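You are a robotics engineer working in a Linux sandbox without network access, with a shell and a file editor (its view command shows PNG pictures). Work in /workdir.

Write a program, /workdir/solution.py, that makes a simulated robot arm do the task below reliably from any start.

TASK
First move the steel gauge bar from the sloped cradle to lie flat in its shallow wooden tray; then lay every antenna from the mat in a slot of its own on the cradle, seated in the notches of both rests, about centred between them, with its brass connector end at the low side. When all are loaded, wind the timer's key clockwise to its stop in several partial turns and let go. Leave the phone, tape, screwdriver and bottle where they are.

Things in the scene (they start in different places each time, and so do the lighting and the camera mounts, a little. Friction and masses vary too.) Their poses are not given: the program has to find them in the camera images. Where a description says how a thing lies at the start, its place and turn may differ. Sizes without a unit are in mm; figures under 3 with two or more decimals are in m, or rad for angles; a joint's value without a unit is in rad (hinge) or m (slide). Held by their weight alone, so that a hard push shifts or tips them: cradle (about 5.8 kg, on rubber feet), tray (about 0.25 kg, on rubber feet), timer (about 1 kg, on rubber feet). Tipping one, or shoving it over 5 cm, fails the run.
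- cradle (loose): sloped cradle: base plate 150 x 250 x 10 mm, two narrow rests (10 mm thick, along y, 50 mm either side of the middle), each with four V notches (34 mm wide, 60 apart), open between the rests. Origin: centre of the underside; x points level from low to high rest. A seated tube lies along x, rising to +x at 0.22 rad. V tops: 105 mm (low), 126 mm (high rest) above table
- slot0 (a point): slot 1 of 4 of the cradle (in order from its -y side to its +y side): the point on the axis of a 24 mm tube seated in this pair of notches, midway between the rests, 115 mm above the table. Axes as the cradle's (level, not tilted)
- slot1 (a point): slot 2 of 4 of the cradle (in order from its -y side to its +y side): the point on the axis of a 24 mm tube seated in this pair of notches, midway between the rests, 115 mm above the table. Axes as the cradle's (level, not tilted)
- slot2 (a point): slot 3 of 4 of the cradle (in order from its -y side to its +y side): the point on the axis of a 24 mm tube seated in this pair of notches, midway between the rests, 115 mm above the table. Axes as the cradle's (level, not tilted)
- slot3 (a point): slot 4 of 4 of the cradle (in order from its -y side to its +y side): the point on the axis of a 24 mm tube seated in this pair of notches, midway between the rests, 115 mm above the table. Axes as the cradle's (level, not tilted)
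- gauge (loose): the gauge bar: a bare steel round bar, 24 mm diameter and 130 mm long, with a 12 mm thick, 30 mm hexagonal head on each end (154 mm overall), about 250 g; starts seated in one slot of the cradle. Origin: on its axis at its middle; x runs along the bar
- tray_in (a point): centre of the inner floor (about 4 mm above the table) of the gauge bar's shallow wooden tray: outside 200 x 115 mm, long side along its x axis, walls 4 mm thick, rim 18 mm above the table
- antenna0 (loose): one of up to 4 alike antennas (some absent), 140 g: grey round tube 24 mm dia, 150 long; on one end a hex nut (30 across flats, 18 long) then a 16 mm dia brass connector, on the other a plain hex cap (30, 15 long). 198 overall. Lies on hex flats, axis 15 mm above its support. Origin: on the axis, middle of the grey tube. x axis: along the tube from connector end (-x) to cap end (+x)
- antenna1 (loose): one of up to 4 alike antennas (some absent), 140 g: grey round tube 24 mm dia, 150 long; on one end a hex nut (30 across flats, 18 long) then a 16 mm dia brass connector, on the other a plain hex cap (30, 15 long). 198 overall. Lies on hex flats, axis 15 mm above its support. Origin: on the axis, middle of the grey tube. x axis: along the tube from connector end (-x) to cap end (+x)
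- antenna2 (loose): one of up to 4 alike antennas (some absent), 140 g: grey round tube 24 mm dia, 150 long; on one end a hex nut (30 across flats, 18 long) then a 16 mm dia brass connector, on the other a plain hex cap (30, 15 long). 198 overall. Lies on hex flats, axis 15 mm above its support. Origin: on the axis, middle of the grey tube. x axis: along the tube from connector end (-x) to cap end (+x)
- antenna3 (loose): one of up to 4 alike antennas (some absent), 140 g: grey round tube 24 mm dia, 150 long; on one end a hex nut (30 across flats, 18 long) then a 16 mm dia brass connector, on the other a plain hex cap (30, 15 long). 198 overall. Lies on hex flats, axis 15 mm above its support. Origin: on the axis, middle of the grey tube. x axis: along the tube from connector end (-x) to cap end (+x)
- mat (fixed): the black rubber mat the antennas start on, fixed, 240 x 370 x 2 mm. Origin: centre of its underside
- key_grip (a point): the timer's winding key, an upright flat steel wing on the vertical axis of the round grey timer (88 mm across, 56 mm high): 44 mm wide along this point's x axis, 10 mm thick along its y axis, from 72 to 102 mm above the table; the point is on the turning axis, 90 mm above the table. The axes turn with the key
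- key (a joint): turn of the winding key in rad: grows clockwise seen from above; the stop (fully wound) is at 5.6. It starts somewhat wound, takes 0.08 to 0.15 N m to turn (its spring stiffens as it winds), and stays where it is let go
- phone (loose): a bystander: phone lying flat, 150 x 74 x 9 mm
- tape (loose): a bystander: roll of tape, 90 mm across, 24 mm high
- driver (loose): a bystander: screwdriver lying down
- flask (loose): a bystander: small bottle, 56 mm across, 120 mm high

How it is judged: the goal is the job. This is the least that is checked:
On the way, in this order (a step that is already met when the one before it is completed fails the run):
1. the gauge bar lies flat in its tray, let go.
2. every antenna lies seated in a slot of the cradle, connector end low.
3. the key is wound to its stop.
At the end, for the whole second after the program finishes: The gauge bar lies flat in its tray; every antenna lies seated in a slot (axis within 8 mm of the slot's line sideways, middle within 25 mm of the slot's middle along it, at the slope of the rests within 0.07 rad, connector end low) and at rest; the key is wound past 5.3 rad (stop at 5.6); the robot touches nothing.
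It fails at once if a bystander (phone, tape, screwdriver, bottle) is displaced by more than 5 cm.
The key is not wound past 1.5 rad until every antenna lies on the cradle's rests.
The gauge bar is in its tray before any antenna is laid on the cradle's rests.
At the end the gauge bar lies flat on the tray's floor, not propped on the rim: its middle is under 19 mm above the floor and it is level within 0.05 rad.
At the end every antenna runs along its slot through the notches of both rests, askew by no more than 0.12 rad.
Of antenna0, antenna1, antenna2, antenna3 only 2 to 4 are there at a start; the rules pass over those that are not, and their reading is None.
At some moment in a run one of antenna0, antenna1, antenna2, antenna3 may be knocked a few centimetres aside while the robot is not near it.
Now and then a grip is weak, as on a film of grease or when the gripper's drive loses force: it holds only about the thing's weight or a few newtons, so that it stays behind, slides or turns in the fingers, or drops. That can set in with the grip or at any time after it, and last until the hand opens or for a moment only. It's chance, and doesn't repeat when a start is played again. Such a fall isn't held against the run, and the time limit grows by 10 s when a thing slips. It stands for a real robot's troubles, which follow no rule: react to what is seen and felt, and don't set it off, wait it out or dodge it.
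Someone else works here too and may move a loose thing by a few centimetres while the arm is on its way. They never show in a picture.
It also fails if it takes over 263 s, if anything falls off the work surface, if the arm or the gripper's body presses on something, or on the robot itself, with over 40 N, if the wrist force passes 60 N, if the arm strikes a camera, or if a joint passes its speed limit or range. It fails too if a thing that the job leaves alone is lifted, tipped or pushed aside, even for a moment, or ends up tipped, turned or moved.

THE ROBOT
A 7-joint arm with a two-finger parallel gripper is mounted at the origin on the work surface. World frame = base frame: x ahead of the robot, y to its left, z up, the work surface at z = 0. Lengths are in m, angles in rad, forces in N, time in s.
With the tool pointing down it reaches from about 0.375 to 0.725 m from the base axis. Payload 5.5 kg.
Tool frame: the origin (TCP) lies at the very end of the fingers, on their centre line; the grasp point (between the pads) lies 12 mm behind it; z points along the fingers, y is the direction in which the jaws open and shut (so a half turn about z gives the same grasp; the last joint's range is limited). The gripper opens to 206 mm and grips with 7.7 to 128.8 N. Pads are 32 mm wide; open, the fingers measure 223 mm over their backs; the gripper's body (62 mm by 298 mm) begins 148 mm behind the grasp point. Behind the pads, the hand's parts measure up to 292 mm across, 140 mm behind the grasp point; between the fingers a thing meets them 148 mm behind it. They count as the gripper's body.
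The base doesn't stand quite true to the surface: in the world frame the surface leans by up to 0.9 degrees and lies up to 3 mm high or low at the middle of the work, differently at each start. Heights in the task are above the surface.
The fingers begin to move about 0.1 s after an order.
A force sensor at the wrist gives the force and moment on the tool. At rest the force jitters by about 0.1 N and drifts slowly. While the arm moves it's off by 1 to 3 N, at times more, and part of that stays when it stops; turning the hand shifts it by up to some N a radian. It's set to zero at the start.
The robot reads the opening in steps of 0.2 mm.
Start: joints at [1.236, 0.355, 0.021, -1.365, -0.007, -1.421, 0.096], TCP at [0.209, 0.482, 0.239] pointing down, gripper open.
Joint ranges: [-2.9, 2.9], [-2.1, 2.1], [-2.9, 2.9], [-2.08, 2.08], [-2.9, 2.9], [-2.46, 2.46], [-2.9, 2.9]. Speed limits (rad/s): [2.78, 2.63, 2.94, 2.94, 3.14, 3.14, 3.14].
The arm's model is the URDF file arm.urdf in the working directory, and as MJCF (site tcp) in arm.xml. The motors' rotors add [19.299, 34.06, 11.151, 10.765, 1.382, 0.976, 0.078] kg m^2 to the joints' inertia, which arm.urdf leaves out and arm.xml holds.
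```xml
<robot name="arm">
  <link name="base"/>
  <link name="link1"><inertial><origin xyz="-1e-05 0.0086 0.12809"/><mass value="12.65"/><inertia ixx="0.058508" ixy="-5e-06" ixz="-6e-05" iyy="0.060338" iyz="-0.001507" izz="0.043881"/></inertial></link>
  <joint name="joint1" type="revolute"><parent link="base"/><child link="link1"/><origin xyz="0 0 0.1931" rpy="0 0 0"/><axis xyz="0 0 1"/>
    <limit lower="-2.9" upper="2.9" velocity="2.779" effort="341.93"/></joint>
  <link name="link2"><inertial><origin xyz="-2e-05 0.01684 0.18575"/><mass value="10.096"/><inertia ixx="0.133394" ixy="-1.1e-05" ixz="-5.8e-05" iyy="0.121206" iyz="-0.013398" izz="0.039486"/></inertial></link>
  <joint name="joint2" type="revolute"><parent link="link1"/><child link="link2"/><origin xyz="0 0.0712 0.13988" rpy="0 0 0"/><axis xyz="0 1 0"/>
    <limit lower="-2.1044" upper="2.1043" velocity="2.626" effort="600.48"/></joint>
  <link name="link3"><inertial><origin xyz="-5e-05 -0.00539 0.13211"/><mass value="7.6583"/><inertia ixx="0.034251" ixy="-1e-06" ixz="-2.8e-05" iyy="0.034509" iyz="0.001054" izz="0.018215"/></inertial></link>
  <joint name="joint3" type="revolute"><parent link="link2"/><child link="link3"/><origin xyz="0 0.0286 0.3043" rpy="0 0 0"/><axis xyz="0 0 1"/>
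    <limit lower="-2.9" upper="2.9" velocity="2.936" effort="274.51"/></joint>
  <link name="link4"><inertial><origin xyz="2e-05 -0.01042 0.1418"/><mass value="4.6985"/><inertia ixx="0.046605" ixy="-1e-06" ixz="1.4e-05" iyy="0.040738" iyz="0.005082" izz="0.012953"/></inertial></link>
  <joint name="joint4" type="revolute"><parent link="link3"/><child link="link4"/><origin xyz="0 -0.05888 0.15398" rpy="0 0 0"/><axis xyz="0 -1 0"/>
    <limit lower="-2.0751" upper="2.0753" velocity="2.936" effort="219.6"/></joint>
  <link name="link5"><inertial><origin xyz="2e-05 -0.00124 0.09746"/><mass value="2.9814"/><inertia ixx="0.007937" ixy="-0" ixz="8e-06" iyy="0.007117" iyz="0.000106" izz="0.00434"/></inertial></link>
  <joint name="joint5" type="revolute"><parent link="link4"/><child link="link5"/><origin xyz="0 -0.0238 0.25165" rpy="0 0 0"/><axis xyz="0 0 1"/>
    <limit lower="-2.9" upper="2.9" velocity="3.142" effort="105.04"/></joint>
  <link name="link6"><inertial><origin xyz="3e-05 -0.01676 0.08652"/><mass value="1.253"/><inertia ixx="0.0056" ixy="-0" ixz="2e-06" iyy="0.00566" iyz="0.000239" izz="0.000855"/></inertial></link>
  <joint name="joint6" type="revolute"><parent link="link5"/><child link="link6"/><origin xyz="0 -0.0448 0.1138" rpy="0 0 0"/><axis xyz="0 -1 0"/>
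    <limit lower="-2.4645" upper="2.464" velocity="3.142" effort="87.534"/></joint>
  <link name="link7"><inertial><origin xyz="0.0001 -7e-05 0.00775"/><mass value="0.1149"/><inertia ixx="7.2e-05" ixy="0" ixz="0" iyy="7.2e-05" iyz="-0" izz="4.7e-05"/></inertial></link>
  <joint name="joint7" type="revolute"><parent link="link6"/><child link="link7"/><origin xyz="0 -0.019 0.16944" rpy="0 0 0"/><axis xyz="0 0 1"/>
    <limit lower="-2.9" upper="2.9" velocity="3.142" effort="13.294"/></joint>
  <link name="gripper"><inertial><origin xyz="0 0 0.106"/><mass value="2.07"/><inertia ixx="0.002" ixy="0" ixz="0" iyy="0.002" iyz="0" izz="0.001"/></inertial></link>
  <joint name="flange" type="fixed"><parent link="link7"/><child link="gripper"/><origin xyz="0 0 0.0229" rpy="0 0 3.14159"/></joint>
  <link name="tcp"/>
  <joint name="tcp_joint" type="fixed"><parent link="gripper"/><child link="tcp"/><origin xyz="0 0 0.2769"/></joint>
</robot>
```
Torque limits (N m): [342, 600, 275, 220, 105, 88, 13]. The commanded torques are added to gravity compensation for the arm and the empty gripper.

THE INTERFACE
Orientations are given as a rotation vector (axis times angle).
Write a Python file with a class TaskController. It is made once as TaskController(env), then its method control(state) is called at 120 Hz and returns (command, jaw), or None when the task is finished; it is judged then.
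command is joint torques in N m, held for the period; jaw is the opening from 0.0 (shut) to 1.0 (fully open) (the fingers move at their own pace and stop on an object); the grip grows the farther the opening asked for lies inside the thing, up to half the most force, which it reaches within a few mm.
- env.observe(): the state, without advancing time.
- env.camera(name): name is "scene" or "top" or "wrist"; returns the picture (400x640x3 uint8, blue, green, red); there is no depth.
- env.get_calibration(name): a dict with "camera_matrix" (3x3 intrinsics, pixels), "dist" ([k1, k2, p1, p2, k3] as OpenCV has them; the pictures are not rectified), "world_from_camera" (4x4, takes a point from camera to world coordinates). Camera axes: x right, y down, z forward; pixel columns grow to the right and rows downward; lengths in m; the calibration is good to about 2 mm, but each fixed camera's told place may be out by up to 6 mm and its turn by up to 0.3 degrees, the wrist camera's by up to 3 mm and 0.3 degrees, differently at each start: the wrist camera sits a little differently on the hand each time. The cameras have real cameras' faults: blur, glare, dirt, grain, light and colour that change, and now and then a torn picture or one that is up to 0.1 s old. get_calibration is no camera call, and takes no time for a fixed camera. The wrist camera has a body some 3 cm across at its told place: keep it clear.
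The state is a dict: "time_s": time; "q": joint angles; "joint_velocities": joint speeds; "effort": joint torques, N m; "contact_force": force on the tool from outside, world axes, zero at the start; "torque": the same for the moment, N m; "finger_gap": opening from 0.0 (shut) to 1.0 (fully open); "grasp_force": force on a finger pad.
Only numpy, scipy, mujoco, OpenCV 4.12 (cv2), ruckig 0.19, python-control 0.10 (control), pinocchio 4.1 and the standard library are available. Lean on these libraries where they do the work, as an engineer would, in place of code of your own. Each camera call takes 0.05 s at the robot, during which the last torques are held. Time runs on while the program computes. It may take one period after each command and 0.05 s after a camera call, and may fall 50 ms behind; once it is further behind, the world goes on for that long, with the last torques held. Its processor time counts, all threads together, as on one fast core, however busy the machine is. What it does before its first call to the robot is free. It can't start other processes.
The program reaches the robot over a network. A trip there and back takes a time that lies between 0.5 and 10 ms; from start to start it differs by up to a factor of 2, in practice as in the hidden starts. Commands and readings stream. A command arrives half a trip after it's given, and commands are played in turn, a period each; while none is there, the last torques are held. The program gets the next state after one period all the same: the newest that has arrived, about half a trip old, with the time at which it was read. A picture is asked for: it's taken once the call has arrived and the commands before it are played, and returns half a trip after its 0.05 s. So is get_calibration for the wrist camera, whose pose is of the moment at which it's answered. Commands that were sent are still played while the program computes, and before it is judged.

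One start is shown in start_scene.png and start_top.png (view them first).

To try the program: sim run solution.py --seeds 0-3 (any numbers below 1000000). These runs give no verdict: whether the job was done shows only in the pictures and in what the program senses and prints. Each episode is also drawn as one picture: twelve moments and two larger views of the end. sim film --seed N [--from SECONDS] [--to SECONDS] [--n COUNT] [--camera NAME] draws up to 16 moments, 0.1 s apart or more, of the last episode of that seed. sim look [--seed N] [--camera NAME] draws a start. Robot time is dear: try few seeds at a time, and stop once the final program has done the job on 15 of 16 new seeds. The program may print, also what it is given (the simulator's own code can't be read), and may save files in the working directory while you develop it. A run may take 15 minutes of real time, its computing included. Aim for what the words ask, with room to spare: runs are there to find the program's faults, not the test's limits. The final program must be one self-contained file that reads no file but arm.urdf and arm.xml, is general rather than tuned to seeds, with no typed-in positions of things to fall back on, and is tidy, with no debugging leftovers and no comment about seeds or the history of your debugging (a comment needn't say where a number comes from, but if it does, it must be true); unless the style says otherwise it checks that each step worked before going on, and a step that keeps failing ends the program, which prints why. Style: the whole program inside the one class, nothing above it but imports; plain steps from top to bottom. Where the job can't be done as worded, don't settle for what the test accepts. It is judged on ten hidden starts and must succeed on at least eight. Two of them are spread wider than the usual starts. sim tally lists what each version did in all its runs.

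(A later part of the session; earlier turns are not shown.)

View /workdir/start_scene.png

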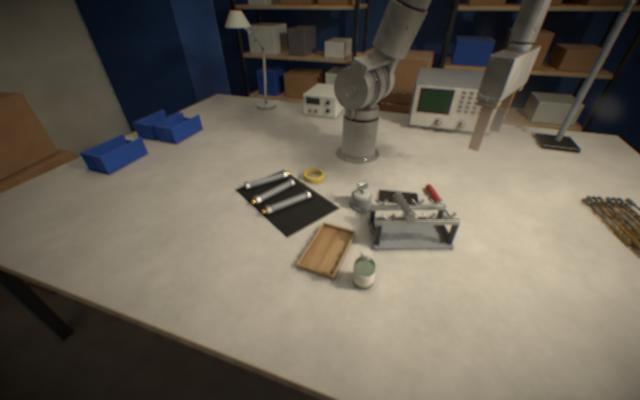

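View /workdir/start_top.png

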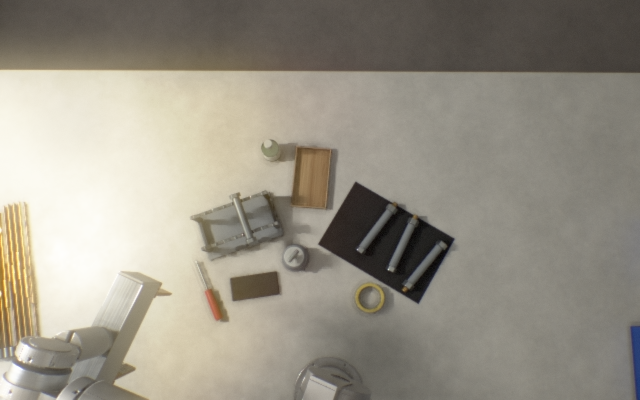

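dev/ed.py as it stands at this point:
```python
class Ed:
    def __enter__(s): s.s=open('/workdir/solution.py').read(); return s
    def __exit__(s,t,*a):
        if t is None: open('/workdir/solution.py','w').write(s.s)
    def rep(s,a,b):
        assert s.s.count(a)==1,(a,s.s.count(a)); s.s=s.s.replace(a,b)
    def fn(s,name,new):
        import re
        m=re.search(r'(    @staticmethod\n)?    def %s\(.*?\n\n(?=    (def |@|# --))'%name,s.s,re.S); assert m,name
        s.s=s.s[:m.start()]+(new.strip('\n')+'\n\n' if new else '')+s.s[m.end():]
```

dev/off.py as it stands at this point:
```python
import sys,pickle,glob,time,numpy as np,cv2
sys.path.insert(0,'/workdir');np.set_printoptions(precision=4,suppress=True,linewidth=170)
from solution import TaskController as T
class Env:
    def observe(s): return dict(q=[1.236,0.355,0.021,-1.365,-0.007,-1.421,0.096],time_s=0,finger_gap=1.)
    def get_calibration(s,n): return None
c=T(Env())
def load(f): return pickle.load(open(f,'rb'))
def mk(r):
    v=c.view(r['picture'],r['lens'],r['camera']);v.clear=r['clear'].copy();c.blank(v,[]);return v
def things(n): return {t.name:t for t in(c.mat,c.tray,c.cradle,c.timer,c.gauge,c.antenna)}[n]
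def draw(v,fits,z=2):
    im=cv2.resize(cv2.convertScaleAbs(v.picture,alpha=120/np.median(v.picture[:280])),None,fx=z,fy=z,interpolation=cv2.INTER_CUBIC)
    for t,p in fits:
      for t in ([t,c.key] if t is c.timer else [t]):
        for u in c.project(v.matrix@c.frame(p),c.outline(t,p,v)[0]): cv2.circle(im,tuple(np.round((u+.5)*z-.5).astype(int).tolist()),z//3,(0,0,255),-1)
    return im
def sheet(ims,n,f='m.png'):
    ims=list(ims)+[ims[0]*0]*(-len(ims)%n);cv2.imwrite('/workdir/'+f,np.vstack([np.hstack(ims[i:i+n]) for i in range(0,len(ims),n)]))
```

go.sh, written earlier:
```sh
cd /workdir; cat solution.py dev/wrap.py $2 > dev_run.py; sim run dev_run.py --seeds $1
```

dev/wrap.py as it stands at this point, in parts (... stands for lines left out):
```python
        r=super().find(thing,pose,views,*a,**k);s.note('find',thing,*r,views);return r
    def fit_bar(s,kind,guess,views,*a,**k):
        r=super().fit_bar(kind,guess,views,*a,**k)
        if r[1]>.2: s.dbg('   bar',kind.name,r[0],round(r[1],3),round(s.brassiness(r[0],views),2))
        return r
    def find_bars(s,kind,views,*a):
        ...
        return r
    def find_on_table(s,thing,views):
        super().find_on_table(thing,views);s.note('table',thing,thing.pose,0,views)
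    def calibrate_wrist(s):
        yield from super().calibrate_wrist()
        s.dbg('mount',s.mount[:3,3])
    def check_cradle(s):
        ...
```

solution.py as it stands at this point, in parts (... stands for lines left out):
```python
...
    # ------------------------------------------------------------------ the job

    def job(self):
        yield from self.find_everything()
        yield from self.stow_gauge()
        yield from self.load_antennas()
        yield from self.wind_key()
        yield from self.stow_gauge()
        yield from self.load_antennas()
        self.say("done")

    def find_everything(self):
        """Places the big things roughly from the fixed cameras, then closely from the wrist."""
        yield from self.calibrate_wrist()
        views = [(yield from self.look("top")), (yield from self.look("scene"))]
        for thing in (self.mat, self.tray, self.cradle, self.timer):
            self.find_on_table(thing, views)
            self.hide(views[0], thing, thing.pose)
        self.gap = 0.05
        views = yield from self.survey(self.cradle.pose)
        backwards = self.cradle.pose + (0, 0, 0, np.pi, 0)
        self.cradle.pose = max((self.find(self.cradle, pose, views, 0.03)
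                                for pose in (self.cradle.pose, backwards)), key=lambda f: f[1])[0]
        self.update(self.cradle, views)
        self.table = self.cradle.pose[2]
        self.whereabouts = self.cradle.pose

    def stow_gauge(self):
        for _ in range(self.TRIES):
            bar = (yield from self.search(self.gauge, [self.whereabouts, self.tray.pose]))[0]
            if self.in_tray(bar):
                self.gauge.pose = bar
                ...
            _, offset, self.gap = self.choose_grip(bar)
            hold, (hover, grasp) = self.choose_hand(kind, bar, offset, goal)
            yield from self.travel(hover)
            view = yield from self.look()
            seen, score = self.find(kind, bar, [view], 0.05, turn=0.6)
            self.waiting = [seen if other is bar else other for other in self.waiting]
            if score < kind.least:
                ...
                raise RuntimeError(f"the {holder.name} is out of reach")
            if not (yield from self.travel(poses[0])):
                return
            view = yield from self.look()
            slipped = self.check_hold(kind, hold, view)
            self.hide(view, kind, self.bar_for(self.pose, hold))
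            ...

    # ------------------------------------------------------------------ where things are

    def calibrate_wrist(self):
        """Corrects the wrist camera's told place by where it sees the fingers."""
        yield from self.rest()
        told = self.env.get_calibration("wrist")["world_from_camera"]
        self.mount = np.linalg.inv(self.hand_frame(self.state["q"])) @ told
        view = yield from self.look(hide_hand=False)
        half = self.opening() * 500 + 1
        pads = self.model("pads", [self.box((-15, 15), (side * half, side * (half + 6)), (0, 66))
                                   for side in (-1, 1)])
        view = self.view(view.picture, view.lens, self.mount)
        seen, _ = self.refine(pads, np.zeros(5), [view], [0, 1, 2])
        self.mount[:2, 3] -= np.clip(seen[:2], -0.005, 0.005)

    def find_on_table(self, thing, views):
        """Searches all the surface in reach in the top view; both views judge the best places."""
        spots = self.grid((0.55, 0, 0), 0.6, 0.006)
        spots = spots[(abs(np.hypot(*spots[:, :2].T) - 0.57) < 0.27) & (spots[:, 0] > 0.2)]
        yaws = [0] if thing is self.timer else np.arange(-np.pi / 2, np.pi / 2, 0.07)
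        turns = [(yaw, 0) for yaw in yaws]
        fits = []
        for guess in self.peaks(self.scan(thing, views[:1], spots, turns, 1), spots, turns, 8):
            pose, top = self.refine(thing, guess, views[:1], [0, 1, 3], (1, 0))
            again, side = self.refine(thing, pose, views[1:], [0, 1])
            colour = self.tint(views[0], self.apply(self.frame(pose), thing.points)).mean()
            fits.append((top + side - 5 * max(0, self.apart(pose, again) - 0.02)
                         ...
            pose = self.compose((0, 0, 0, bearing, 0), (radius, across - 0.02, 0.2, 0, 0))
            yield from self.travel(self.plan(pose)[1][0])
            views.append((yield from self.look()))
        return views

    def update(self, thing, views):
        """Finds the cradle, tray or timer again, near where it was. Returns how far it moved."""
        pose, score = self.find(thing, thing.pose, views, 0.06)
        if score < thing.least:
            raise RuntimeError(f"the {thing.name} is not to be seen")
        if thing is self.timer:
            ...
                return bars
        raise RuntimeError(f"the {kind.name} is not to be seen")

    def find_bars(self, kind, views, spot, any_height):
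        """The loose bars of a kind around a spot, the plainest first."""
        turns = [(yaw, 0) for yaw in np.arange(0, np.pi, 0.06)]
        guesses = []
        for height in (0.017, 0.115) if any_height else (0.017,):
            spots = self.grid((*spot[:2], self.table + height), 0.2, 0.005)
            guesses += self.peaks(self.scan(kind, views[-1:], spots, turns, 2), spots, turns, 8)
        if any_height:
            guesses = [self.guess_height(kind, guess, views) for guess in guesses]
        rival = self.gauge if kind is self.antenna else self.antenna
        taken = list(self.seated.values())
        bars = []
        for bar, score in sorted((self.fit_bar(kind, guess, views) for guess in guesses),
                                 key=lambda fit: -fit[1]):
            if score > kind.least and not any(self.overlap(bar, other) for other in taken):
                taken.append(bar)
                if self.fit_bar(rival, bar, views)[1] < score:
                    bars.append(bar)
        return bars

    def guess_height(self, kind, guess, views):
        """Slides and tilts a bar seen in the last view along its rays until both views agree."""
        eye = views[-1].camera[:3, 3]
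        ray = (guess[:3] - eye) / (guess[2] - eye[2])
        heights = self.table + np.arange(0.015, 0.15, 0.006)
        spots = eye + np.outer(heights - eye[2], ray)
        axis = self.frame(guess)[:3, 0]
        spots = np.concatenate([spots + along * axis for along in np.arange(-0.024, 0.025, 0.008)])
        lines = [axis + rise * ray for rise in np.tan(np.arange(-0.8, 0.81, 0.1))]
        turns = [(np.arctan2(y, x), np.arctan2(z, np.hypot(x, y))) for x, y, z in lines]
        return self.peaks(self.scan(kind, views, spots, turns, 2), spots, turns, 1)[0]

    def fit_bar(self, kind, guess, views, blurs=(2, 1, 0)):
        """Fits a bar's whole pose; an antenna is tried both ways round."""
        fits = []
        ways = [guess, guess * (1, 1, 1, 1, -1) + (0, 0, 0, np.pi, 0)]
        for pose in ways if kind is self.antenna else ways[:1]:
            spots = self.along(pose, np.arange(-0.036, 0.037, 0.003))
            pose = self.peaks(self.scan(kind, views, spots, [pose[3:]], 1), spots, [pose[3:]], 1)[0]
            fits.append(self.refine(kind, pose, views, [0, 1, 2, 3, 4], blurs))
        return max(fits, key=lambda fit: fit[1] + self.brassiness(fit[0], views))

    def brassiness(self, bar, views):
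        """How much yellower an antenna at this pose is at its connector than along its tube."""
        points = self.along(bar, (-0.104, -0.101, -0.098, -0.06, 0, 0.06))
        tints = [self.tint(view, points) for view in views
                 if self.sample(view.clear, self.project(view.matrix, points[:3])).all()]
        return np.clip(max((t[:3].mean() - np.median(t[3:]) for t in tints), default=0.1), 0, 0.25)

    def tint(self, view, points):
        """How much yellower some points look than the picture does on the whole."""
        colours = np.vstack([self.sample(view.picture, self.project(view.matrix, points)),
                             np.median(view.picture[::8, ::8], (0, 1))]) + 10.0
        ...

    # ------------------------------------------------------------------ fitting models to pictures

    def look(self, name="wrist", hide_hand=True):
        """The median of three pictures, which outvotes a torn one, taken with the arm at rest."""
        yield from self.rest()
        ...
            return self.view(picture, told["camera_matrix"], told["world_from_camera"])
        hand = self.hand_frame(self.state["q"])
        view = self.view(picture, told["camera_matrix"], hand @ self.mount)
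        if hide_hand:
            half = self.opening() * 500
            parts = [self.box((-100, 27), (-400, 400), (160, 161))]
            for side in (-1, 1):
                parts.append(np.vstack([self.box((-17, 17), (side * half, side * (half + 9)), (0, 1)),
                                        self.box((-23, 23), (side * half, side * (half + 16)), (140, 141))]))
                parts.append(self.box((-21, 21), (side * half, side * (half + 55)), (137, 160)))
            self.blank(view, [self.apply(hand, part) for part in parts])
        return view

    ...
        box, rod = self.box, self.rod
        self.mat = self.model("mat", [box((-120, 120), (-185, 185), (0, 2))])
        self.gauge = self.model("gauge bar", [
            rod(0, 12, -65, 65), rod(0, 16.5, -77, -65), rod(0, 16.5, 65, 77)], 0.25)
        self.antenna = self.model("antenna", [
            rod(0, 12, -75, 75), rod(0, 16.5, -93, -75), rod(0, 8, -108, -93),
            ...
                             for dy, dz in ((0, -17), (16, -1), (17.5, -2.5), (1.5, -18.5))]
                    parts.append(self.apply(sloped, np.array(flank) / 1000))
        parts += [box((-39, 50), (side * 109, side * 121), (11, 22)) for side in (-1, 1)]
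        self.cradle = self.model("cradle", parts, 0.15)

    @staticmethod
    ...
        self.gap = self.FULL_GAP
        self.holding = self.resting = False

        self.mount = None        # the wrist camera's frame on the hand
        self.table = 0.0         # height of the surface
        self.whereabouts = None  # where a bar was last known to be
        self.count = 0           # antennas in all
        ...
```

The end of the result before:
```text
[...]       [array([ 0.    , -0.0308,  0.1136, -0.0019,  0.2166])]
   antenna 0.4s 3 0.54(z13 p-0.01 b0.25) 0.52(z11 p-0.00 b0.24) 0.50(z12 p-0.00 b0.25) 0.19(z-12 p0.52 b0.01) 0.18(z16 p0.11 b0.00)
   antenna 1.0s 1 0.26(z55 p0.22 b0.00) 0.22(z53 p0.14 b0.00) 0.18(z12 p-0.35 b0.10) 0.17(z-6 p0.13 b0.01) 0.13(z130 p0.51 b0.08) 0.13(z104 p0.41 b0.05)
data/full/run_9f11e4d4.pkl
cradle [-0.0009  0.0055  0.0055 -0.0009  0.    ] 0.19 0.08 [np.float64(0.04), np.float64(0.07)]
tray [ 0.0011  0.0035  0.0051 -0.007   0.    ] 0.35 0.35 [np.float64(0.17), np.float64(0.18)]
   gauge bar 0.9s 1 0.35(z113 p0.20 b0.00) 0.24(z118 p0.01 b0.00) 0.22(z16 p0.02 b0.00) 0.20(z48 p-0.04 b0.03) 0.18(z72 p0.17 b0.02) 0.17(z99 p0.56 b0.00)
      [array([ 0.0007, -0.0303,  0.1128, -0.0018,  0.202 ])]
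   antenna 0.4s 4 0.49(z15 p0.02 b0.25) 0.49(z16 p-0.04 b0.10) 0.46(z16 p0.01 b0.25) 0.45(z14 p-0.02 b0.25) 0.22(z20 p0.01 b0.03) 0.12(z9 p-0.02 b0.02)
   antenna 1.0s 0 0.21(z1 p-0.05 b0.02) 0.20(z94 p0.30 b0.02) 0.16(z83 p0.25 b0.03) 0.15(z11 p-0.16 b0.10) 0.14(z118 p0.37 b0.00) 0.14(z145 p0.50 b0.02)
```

```bash
cd /workdir/dev; python - <<'E'
from ed import Ed
with Ed() as e:
    e.fn('find_everything','''
    def find_everything(self):
        """Places the big things roughly from the fixed cameras, then the cradle from the wrist."""
        views = [(yield from self.look("top")), (yield from self.look("scene"))]
        for thing in (self.mat, self.tray, self.cradle, self.timer):
            self.find_on_table(thing, views)
            self.hide(views[0], thing, thing.pose)
        yield from self.calibrate_wrist()
        self.table = self.cradle.pose[2]
        self.whereabouts = self.cradle.pose
''')
    e.fn('calibrate_wrist','''
    def calibrate_wrist(self):
        """Sees the cradle with the hand turned either way: half the difference is the error in
        the wrist camera's told place. Also settles which of the cradle's sides is the high one."""
        for _ in range(self.TRIES):
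            bearing = np.arctan2(self.cradle.pose[1], self.cradle.pose[0])
            radius = np.clip(np.hypot(*self.cradle.pose[:2]), 0.42, 0.68)
            fits = []
            for side in (1, -1):
                hand = self.compose((0, 0, 0, bearing, 0),
                                    (radius + 0.02 * side, -0.07 * side, 0.2, side * np.pi / 2, 0))
                yield from self.travel(self.plan(hand)[1][0])
                view = yield from self.look()
                pose, _ = max((self.find(self.cradle, self.cradle.pose + (0, 0, 0, yaw, 0), [view], 0.06)
                               for yaw in (0, np.pi)), key=lambda fit: fit[1])
                self.cradle.pose, score = self.refine(self.cradle, pose, [view], [0, 1, 2, 3], (1, 0))
                fits.append(self.cradle.pose if score > self.cradle.least else np.full(5, np.nan))
            if self.apart(*fits) < 0.014:
                self.cradle.pose = self.cradle.pose + np.append((fits[0] - fits[1])[:3] / 2, (0, 0))
                self.mount[:2, 3] -= ((fits[1] - fits[0])[:3] / 2 @ self.frame(hand)[:3, :3])[:2]
                return
        raise RuntimeError("the cradle is not to be seen clearly")
''')
    e.rep('''        self.mount = None        # the wrist camera's frame on the hand
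''','''        self.mount = np.linalg.inv(hand) @ self.calibration["wrist"]["world_from_camera"]
''')
    e.rep('def look(self, name="wrist", hide_hand=True):','def look(self, name="wrist"):')
    i=e.s.index("        if hide_hand:");j=e.s.index("        return view\n",i)
    e.s=e.s[:i]+'''        half = self.opening() * 500
        parts = [self.box((-100, 27), (-400, 400), (160, 161))]
        for side in (-1, 1):
            parts.append(np.vstack([self.box((-17, 17), (side * half, side * (half + 9)), (0, 1)),
                                    self.box((-21, 21), (side * half, side * (half + 16)), (140, 141))]))
            parts.append(self.box((-21, 21), (side * half, side * (half + 55)), (137, 160)))
        self.blank(view, [self.apply(hand, part) for part in parts])
'''+e.s[j:]
    e.fn('find_bars','''
    def find_bars(self, kind, views, spot, any_height):
        """The loose bars of a kind around a spot, the plainest first."""
        views = [self.unexplained(view) for view in views]
        turns = [(yaw, 0) for yaw in np.arange(0, np.pi, 0.06)]
        guesses = []
        for height in (0.017, 0.115) if any_height else (0.017,):
            spots = self.grid((*spot[:2], self.table + height), 0.22, 0.005)
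            guesses += self.peaks(self.scan(kind, views[-1:], spots, turns, 2), spots, turns, 8)
        if any_height:
            guesses = [self.guess_height(kind, guess, views) for guess in guesses]
        rival = self.gauge if kind is self.antenna else self.antenna
        taken, bars = list(self.seated.values()), []
        for bar, score in sorted((self.fit_bar(kind, guess, views) for guess in guesses),
                                 key=lambda fit: -fit[1]):
            if score > kind.least and not any(self.overlap(bar, other) for other in taken):
                taken.append(bar)
                if self.fit_bar(rival, bar, views)[1] < score:
                    bars.append(bar)
        return bars

    def unexplained(self, view):
        """A copy of a view without the seated antennas and the edges of the cradle and tray."""
        keep = np.ones(view.clear.shape, np.uint8)
        for thing in (self.cradle, self.tray):
            points, _ = self.outline(thing, thing.pose, view)
            for u, v in self.project(view.matrix @ self.frame(thing.pose), points).round():
                cv2.circle(keep, (int(u), int(v)), 2, 0, -1)
        copy = SimpleNamespace(**vars(view))
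        copy.clear, copy.edges = view.clear.copy(), [view.edges[0] * keep[..., None]]
        self.blank(copy, [self.apply(self.frame(bar), part) for bar in self.seated.values()
                          for part in self.antenna.parts])
        return copy
''')
    e.fn('fit_bar','''
    def fit_bar(self, kind, guess, views, blurs=(2, 1, 0)):
        """Fits a bar's whole pose, an antenna's both ways round. The score counts colour too."""
        fits = []
        ways = [guess, guess * (1, 1, 1, 1, -1) + (0, 0, 0, np.pi, 0)]
        for pose in ways if kind is self.antenna else ways[:1]:
            spots = self.along(pose, np.arange(-0.036, 0.037, 0.003))
            pose = self.peaks(self.scan(kind, views, spots, [pose[3:]], 1), spots, [pose[3:]], 1)[0]
            pose, score = self.refine(kind, pose, views, [0, 1, 2, 3, 4], blurs)
            tube = np.mean([np.sort(self.tint(view, self.along(pose, np.linspace(-0.06, 0.06, 7))))
                            for view in views], 0)
            score -= max(0, tube[5] - 0.12) + 10 * max(0, self.table - pose[2])
            if kind is self.antenna:
                brass = max(self.tint(view, self.along(pose, (-0.104, -0.101, -0.098))).mean()
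                            for view in views)
                score += 0.5 * np.clip(brass - tube[3], 0, 0.25)
            fits.append((pose, score))
        return max(fits, key=lambda fit: fit[1])
''')
    e.fn('brassiness','')
    e.rep('''        view = yield from self.look()
            slipped''' [4:],'''    view = yield from self.look()
            slipped''')
    e.rep('''        pose, score = self.find(thing, thing.pose, views, 0.06)
''','''        pose, score = self.find(thing, thing.pose, views, 0.07)
''')
    e.rep('''        stowed = 0''' if 0 else '''    def stow_gauge(self):
''','''    def stow_gauge(self):
        self.gap = 0.05
''')
    e.rep('''        yield from self.stow_gauge()
        yield from self.load_antennas()
        self.say("done")''','''        self.whereabouts = self.tray.pose
        yield from self.stow_gauge()
        yield from self.load_antennas()
        self.say("done")''')
    e.rep("parts, 0.15)","parts, 0.12)")
    e.rep("rod(0, 16.5, 65, 77)], 0.25)","rod(0, 16.5, 65, 77)], 0.22)")
E
cd ..; sed -i 's/,round(s.brassiness(r\[0\],views),2))/)/; s/if r\[1\]>.2:/if r[1]>.22:/' dev/wrap.py;  time sh dev/go.sh 1; grep -v "   bar" data/run_*.txt
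```

```text
seed 1: ran (117.68 s, 12.06 s of it while the program computed)
  peaks (forces smoothed over 0.04 s; joint_speed as a share of its limit): {'wrist_N': 41.31, 'joint_speed': 0.64}; upsets: ['antenna2 knocked at 38.7 s']
  printed:
    tag 03b6e87f
      20.3 s  the tray is not quite where it was
      27.3 s  the gauge bar lies in its tray
      31.2 s  0 of 5 antennas are seated
      50.8 s  1 of 5 antennas are seated
      94.3 s  the antenna has moved
      97.6 s  the antenna has moved
     101.7 s  the fingers met something beside the antenna
     106.0 s  3 of 5 antennas are seated
     116.1 s  stopped: the cradle is not to be seen
seed 1 drawn, picture: /workdir/pics/film_39_1.png
1 run
   0.7 table mat [ 0.5716 -0.3123  0.     -0.3226  0.    ] 0.0 [0, 1]
   0.7 table tray [ 0.5706 -0.0181  0.     -0.0159  0.    ] 0.0 [0, 1]
   0.7 table cradle [0.6537 0.2165 0.     0.3877 0.    ] 0.0 [0, 1]
   0.7 table timer [ 0.4016  0.1223  0.     -0.0155  0.    ] 0.0 [0, 1]
   5.9 find cradle [0.65   0.2168 0.     0.3824 0.    ] 0.263 [2]
   5.9 find cradle [0.6747 0.2267 0.     3.5226 0.    ] 0.126 [2]
   8.7 find cradle [ 0.6538  0.224  -0.0024  0.3819  0.    ] 0.262 [3]
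   8.7 find cradle [ 0.6783  0.2338 -0.0024  3.521   0.    ] 0.129 [3]
   8.7 mount [0.0818 0.0206 0.2559]
  12.0 find cradle [ 0.6521  0.2208 -0.0008  0.381   0.    ] 0.214 [4, 5]
  12.0 bars gauge bar [0.6637 0.1926 0.1125 0.3805 0.2148] 0.0 [4, 5]
  15.1 find gauge bar [0.6642 0.1923 0.1125 0.383  0.2148] 0.412 [6]
  20.3 hold False {'way': 1, 'pitch': np.float64(0.0), 'along': np.float64(0.0), 'depth': np.float64(0.011)} gauge bar [ 0.5706 -0.0181  0.09   -0.0159  0.    ] 0.0 [7]
  20.3 find tray [ 0.5747 -0.0279  0.      0.007   0.    ] 0.556 [7]
  20.3 SAY the tray is not quite where it was
  21.3 hold False {'way': 1, 'pitch': np.float64(0.0), 'along': np.float64(0.0), 'depth': np.float64(0.011)} gauge bar [ 0.5747 -0.0279  0.09    0.007   0.    ] 0.0 [8]
  21.3 find tray [ 0.5748 -0.0278  0.      0.0065  0.    ] 0.569 [8]
  23.2 move stopped [ 0.5748 -0.0278  0.0125  0.0065  0.      0.    ] goal [ 0.5748 -0.0278 -0.001   0.0065  0.    ] F [-5.4536  2.1381 27.2593] M [ 0.6721  1.5923 -0.004 ]
  27.3 find tray [ 0.5705 -0.0322 -0.0015  0.0079  0.    ] 0.495 [9, 10]
  27.3 bars gauge bar [ 0.5754 -0.0274  0.0186  3.1475  0.0134] 0.0 [9, 10]
  27.3 bars gauge bar [ 0.6013 -0.1422  0.0974  2.8494 -0.3538] 0.0 [9, 10]
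  27.3 SAY the gauge bar lies in its tray
  31.2 bars antenna [ 0.6104 -0.1849  0.0167  2.694   0.0229] 0.0 [11, 12]
  31.2 bars antenna [ 0.523  -0.4499  0.018   5.887   0.0063] 0.0 [11, 12]
  31.2 bars antenna [ 0.5977 -0.2819  0.0167  5.8877 -0.0074] 0.0 [11, 12]
  31.2 bars antenna [ 0.575  -0.3696  0.0175  2.9829  0.0286] 0.0 [11, 12]
  31.2 bars antenna [ 0.5714 -0.2928 -0.0032  2.7476  0.0186] 0.0 [11, 12]
  31.2 SAY 0 of 5 antennas are seated
  35.2 find antenna [ 0.6094 -0.1846  0.0167  2.6896  0.0229] 0.559 [13]
  41.5 hold False {'way': 1, 'pitch': np.float64(0.0), 'along': np.float64(0.0), 'depth': np.float64(0.011)} antenna [0.6186 0.3044 0.1842 0.381  0.22  ] 0.0 [14]
  41.5 find cradle [ 0.6526  0.2211 -0.0008  0.3811  0.    ] 0.276 [14]
  43.6 move stopped [0.6214 0.3055 0.1039 0.3811 0.22   0.    ] goal [0.6214 0.3055 0.0934 0.3811 0.22  ] F [-0.0176 -6.3962  0.0643] M [-1.6528  0.0104 -0.3769]
  47.3 find cradle [ 0.6522  0.2209 -0.0011  0.3791  0.    ] 0.209 [15, 16]
  47.3 seated [-0.      0.0897  0.113  -0.0001  0.2084]
  50.8 bars antenna [ 0.523  -0.4496  0.0184  5.8831 -0.0025] 0.0 [17, 18]
  50.8 bars antenna [ 0.5483 -0.197   0.0162  5.8039  0.0126] 0.0 [17, 18]
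  50.8 bars antenna [ 0.575  -0.3697  0.0174  2.9844  0.0108] 0.0 [17, 18]
  50.8 SAY 1 of 5 antennas are seated
  53.7 find antenna [ 0.5233 -0.4507  0.0184  5.8787 -0.0025] 0.473 [19]
  59.9 hold False {'way': 1, 'pitch': np.float64(0.0), 'along': np.float64(0.0), 'depth': np.float64(0.011)} antenna [0.6411 0.2488 0.1839 0.3791 0.22  ] 0.0 [20]
  59.9 find cradle [ 0.6527  0.2212 -0.0011  0.3801  0.    ] 0.241 [20]
  62.0 move stopped [0.6438 0.25   0.1043 0.3801 0.22   0.    ] goal [0.6438 0.25   0.0932 0.3801 0.22  ] F [-0.0522 -5.7773 -1.1366] M [-1.4923  0.1841 -0.2865]
  65.7 find cradle [ 0.652   0.2209 -0.0003  0.3801  0.    ] 0.176 [21, 22]
  65.7 seated [ 0.0001  0.0896  0.1125 -0.      0.2071]
  65.7 seated [0.0003 0.0291 0.1133 0.0009 0.2085]
  68.3 find cradle [ 0.6518  0.2214 -0.0001  0.3792  0.    ] 0.188 [23, 24]
  72.6 find tray [ 0.5706 -0.0321 -0.0013  0.0079  0.    ] 0.488 [25, 26]
  72.6 bars antenna [ 0.5485 -0.1969  0.0151  5.8092  0.0056] 0.0 [25, 26]
  76.1 find antenna [ 0.5488 -0.1977  0.0151  5.8031  0.0056] 0.475 [27]
  81.6 hold False {'way': 1, 'pitch': np.float64(0.0), 'along': np.float64(0.0), 'depth': np.float64(0.011)} antenna [0.6629 0.1936 0.1849 0.3792 0.22  ] 0.0 [28]
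  81.6 find cradle [ 0.6525  0.2213 -0.0001  0.3808  0.    ] 0.179 [28]
  83.9 move stopped [0.6658 0.1943 0.1026 0.3808 0.22   0.    ] goal [0.6658 0.1943 0.0942 0.3808 0.22  ] F [ 0.5116 -8.0473  1.9689] M [-2.2718 -0.1172 -0.3663]
  87.6 find cradle [ 0.652   0.2208 -0.0007  0.3797  0.    ] 0.141 [29, 30]
  87.6 seated [0.0002 0.0896 0.1132 0.0021 0.2043]
  87.6 seated [0.0004 0.0293 0.1136 0.0012 0.2081]
  87.6 seated [-0.0007 -0.0306  0.114  -0.001   0.2023]
  90.2 find cradle [ 0.6519  0.221  -0.0014  0.3824  0.    ] 0.15 [31, 32]
  90.2 bars antenna [ 0.5905 -0.0366 -0.0036  0.2178  0.2769] 0.0 [31, 32]
  94.3 find antenna [ 0.5988 -0.0347 -0.0036  0.0393  0.2769] 0.31 [33]
  94.3 SAY the antenna has moved
  97.6 find antenna [ 0.5735 -0.0352 -0.0036  0.0412  0.2769] 0.359 [34]
  97.6 SAY the antenna has moved
 100.6 find antenna [ 0.5736 -0.0351 -0.0036  0.0369  0.2769] 0.327 [35]
 101.2 move stopped [ 0.5392 -0.0364  0.0077  0.0371  0.2769 -0.4   ] goal [ 0.5395 -0.0364  0.0065  0.0369  0.2769] F [-15.3887  -2.1897  31.195 ] M [-0.4778  2.4286 -0.1591]
 101.3 move stopped [ 0.5393 -0.0364  0.0075  0.0371  0.2769 -0.4   ] goal [ 0.5477 -0.0361 -0.0224  0.0369  0.2769] F [-7.2754  3.2436 40.1975] M [ 1.2059 -0.2844  0.3149]
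 101.7 SAY the fingers met something beside the antenna
 106.0 bars antenna [ 0.5751 -0.3698  0.0174  2.9873  0.0078] 0.0 [36, 37]
 106.0 SAY 3 of 5 antennas are seated
 109.7 find antenna [ 0.5739 -0.3699  0.0174  2.9836  0.0078] 0.479 [38]
 116.1 hold False {'way': 1, 'pitch': np.float64(0.0), 'along': np.float64(0.0), 'depth': np.float64(0.011)} antenna [0.6855 0.1375 0.1836 0.3824 0.22  ] 0.0 [39]
 116.1 find cradle [ 0.6525  0.2207 -0.0014  0.3834  0.    ] 0.108 [39]
 116.1 SAY stopped: the cradle is not to be seen

real	2m24.461s
user	0m0.025s
sys	0m0.007s
```

View /workdir/pics/film_39_1.png

```bash
cd /workdir; cat > dev/show.py <<'E'
from off import *
log,rec,ev=load(f'/workdir/data/run_{sys.argv[1]}.pkl')
o=[]
for i in sys.argv[2].split(','):
    r=rec[int(i)];v=mk(r);v.picture=np.where(v.clear[...,None]>0,v.picture,v.picture*.7).astype('u1');im=draw(v,[(things(n),p) for n,p in r['fits']])[:600,160:1120].copy();cv2.putText(im,i,(10,30),0,1,(0,255,255),2);o.append(im)
sheet(o,2)
E
cat > dev/lg.py <<'E'
from off import *
L=load(f'/workdir/data/run_{sys.argv[1]}.pkl')[0]
a,b,n=float(sys.argv[2]),float(sys.argv[3]),int(sys.argv[4])
for r in L[(L[:,0]>a)&(L[:,0]<b)][::n]:
    A=c.hand_frame(r[1:8]);B=c.hand_frame(r[8:15])
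    print('%.2f'%r[0],'z %.4f yaw %.3f'%(r[32],r[33]),'err',((B-A)[:3,3]*1000).round(1),'e7 %.3f'%(r[14]-r[7]),'F',r[22:25].round(1),'M',r[25:28].round(3),'gap %.1f gf %.0f'%(r[28]*1000,r[29]))
E
python dev/show.py 03b6e87f 7,10,14,39; python dev/lg.py 03b6e87f 22.9 24 4;python dev/lg.py 03b6e87f 35.2 39 14; python dev/lg.py 03b6e87f 42 44.3 8
```

View /workdir/m.png

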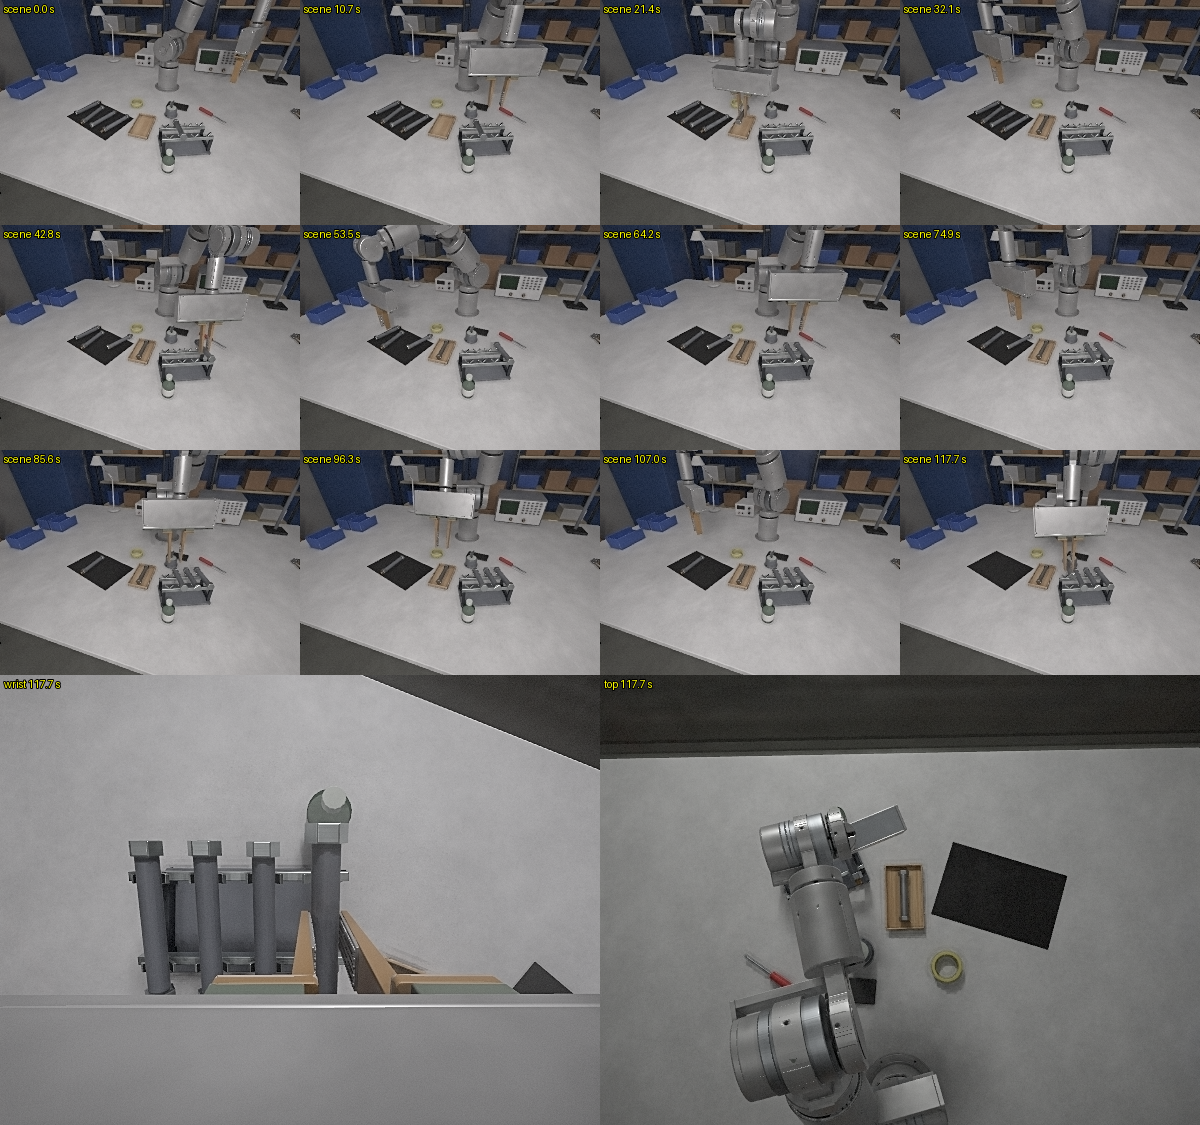

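```text
Traceback (most recent call last):
  File "/workdir/dev/show.py", line 1, in <module>
    from off import *
  File "/workdir/dev/off.py", line 7, in <module>
    c=T(Env())
  File "/workdir/solution.py", line 926, in __init__
    self.mount = np.linalg.inv(hand) @ self.calibration["wrist"]["world_from_camera"]
                                       ~~~~~~~~~~~~~~~~~~~~~~~~~^^^^^^^^^^^^^^^^^^^^^
TypeError: 'NoneType' object is not subscriptable
Traceback (most recent call last):
  File "/workdir/dev/lg.py", line 1, in <module>
    from off import *
  File "/workdir/dev/off.py", line 7, in <module>
    c=T(Env())
  File "/workdir/solution.py", line 926, in __init__
    self.mount = np.linalg.inv(hand) @ self.calibration["wrist"]["world_from_camera"]
                                       ~~~~~~~~~~~~~~~~~~~~~~~~~^^^^^^^^^^^^^^^^^^^^^
TypeError: 'NoneType' object is not subscriptable
Traceback (most recent call last):
  File "/workdir/dev/lg.py", line 1, in <module>
    from off import *
  File "/workdir/dev/off.py", line 7, in <module>
    c=T(Env())
  File "/workdir/solution.py", line 926, in __init__
    self.mount = np.linalg.inv(hand) @ self.calibration["wrist"]["world_from_camera"]
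                                       ~~~~~~~~~~~~~~~~~~~~~~~~~^^^^^^^^^^^^^^^^^^^^^
TypeError: 'NoneType' object is not subscriptable
Traceback (most recent call last):
  File "/workdir/dev/lg.py", line 1, in <module>
    from off import *
  File "/workdir/dev/off.py", line 7, in <module>
    c=T(Env())
  File "/workdir/solution.py", line 926, in __init__
    self.mount = np.linalg.inv(hand) @ self.calibration["wrist"]["world_from_camera"]
                                       ~~~~~~~~~~~~~~~~~~~~~~~~~^^^^^^^^^^^^^^^^^^^^^
TypeError: 'NoneType' object is not subscriptable
```

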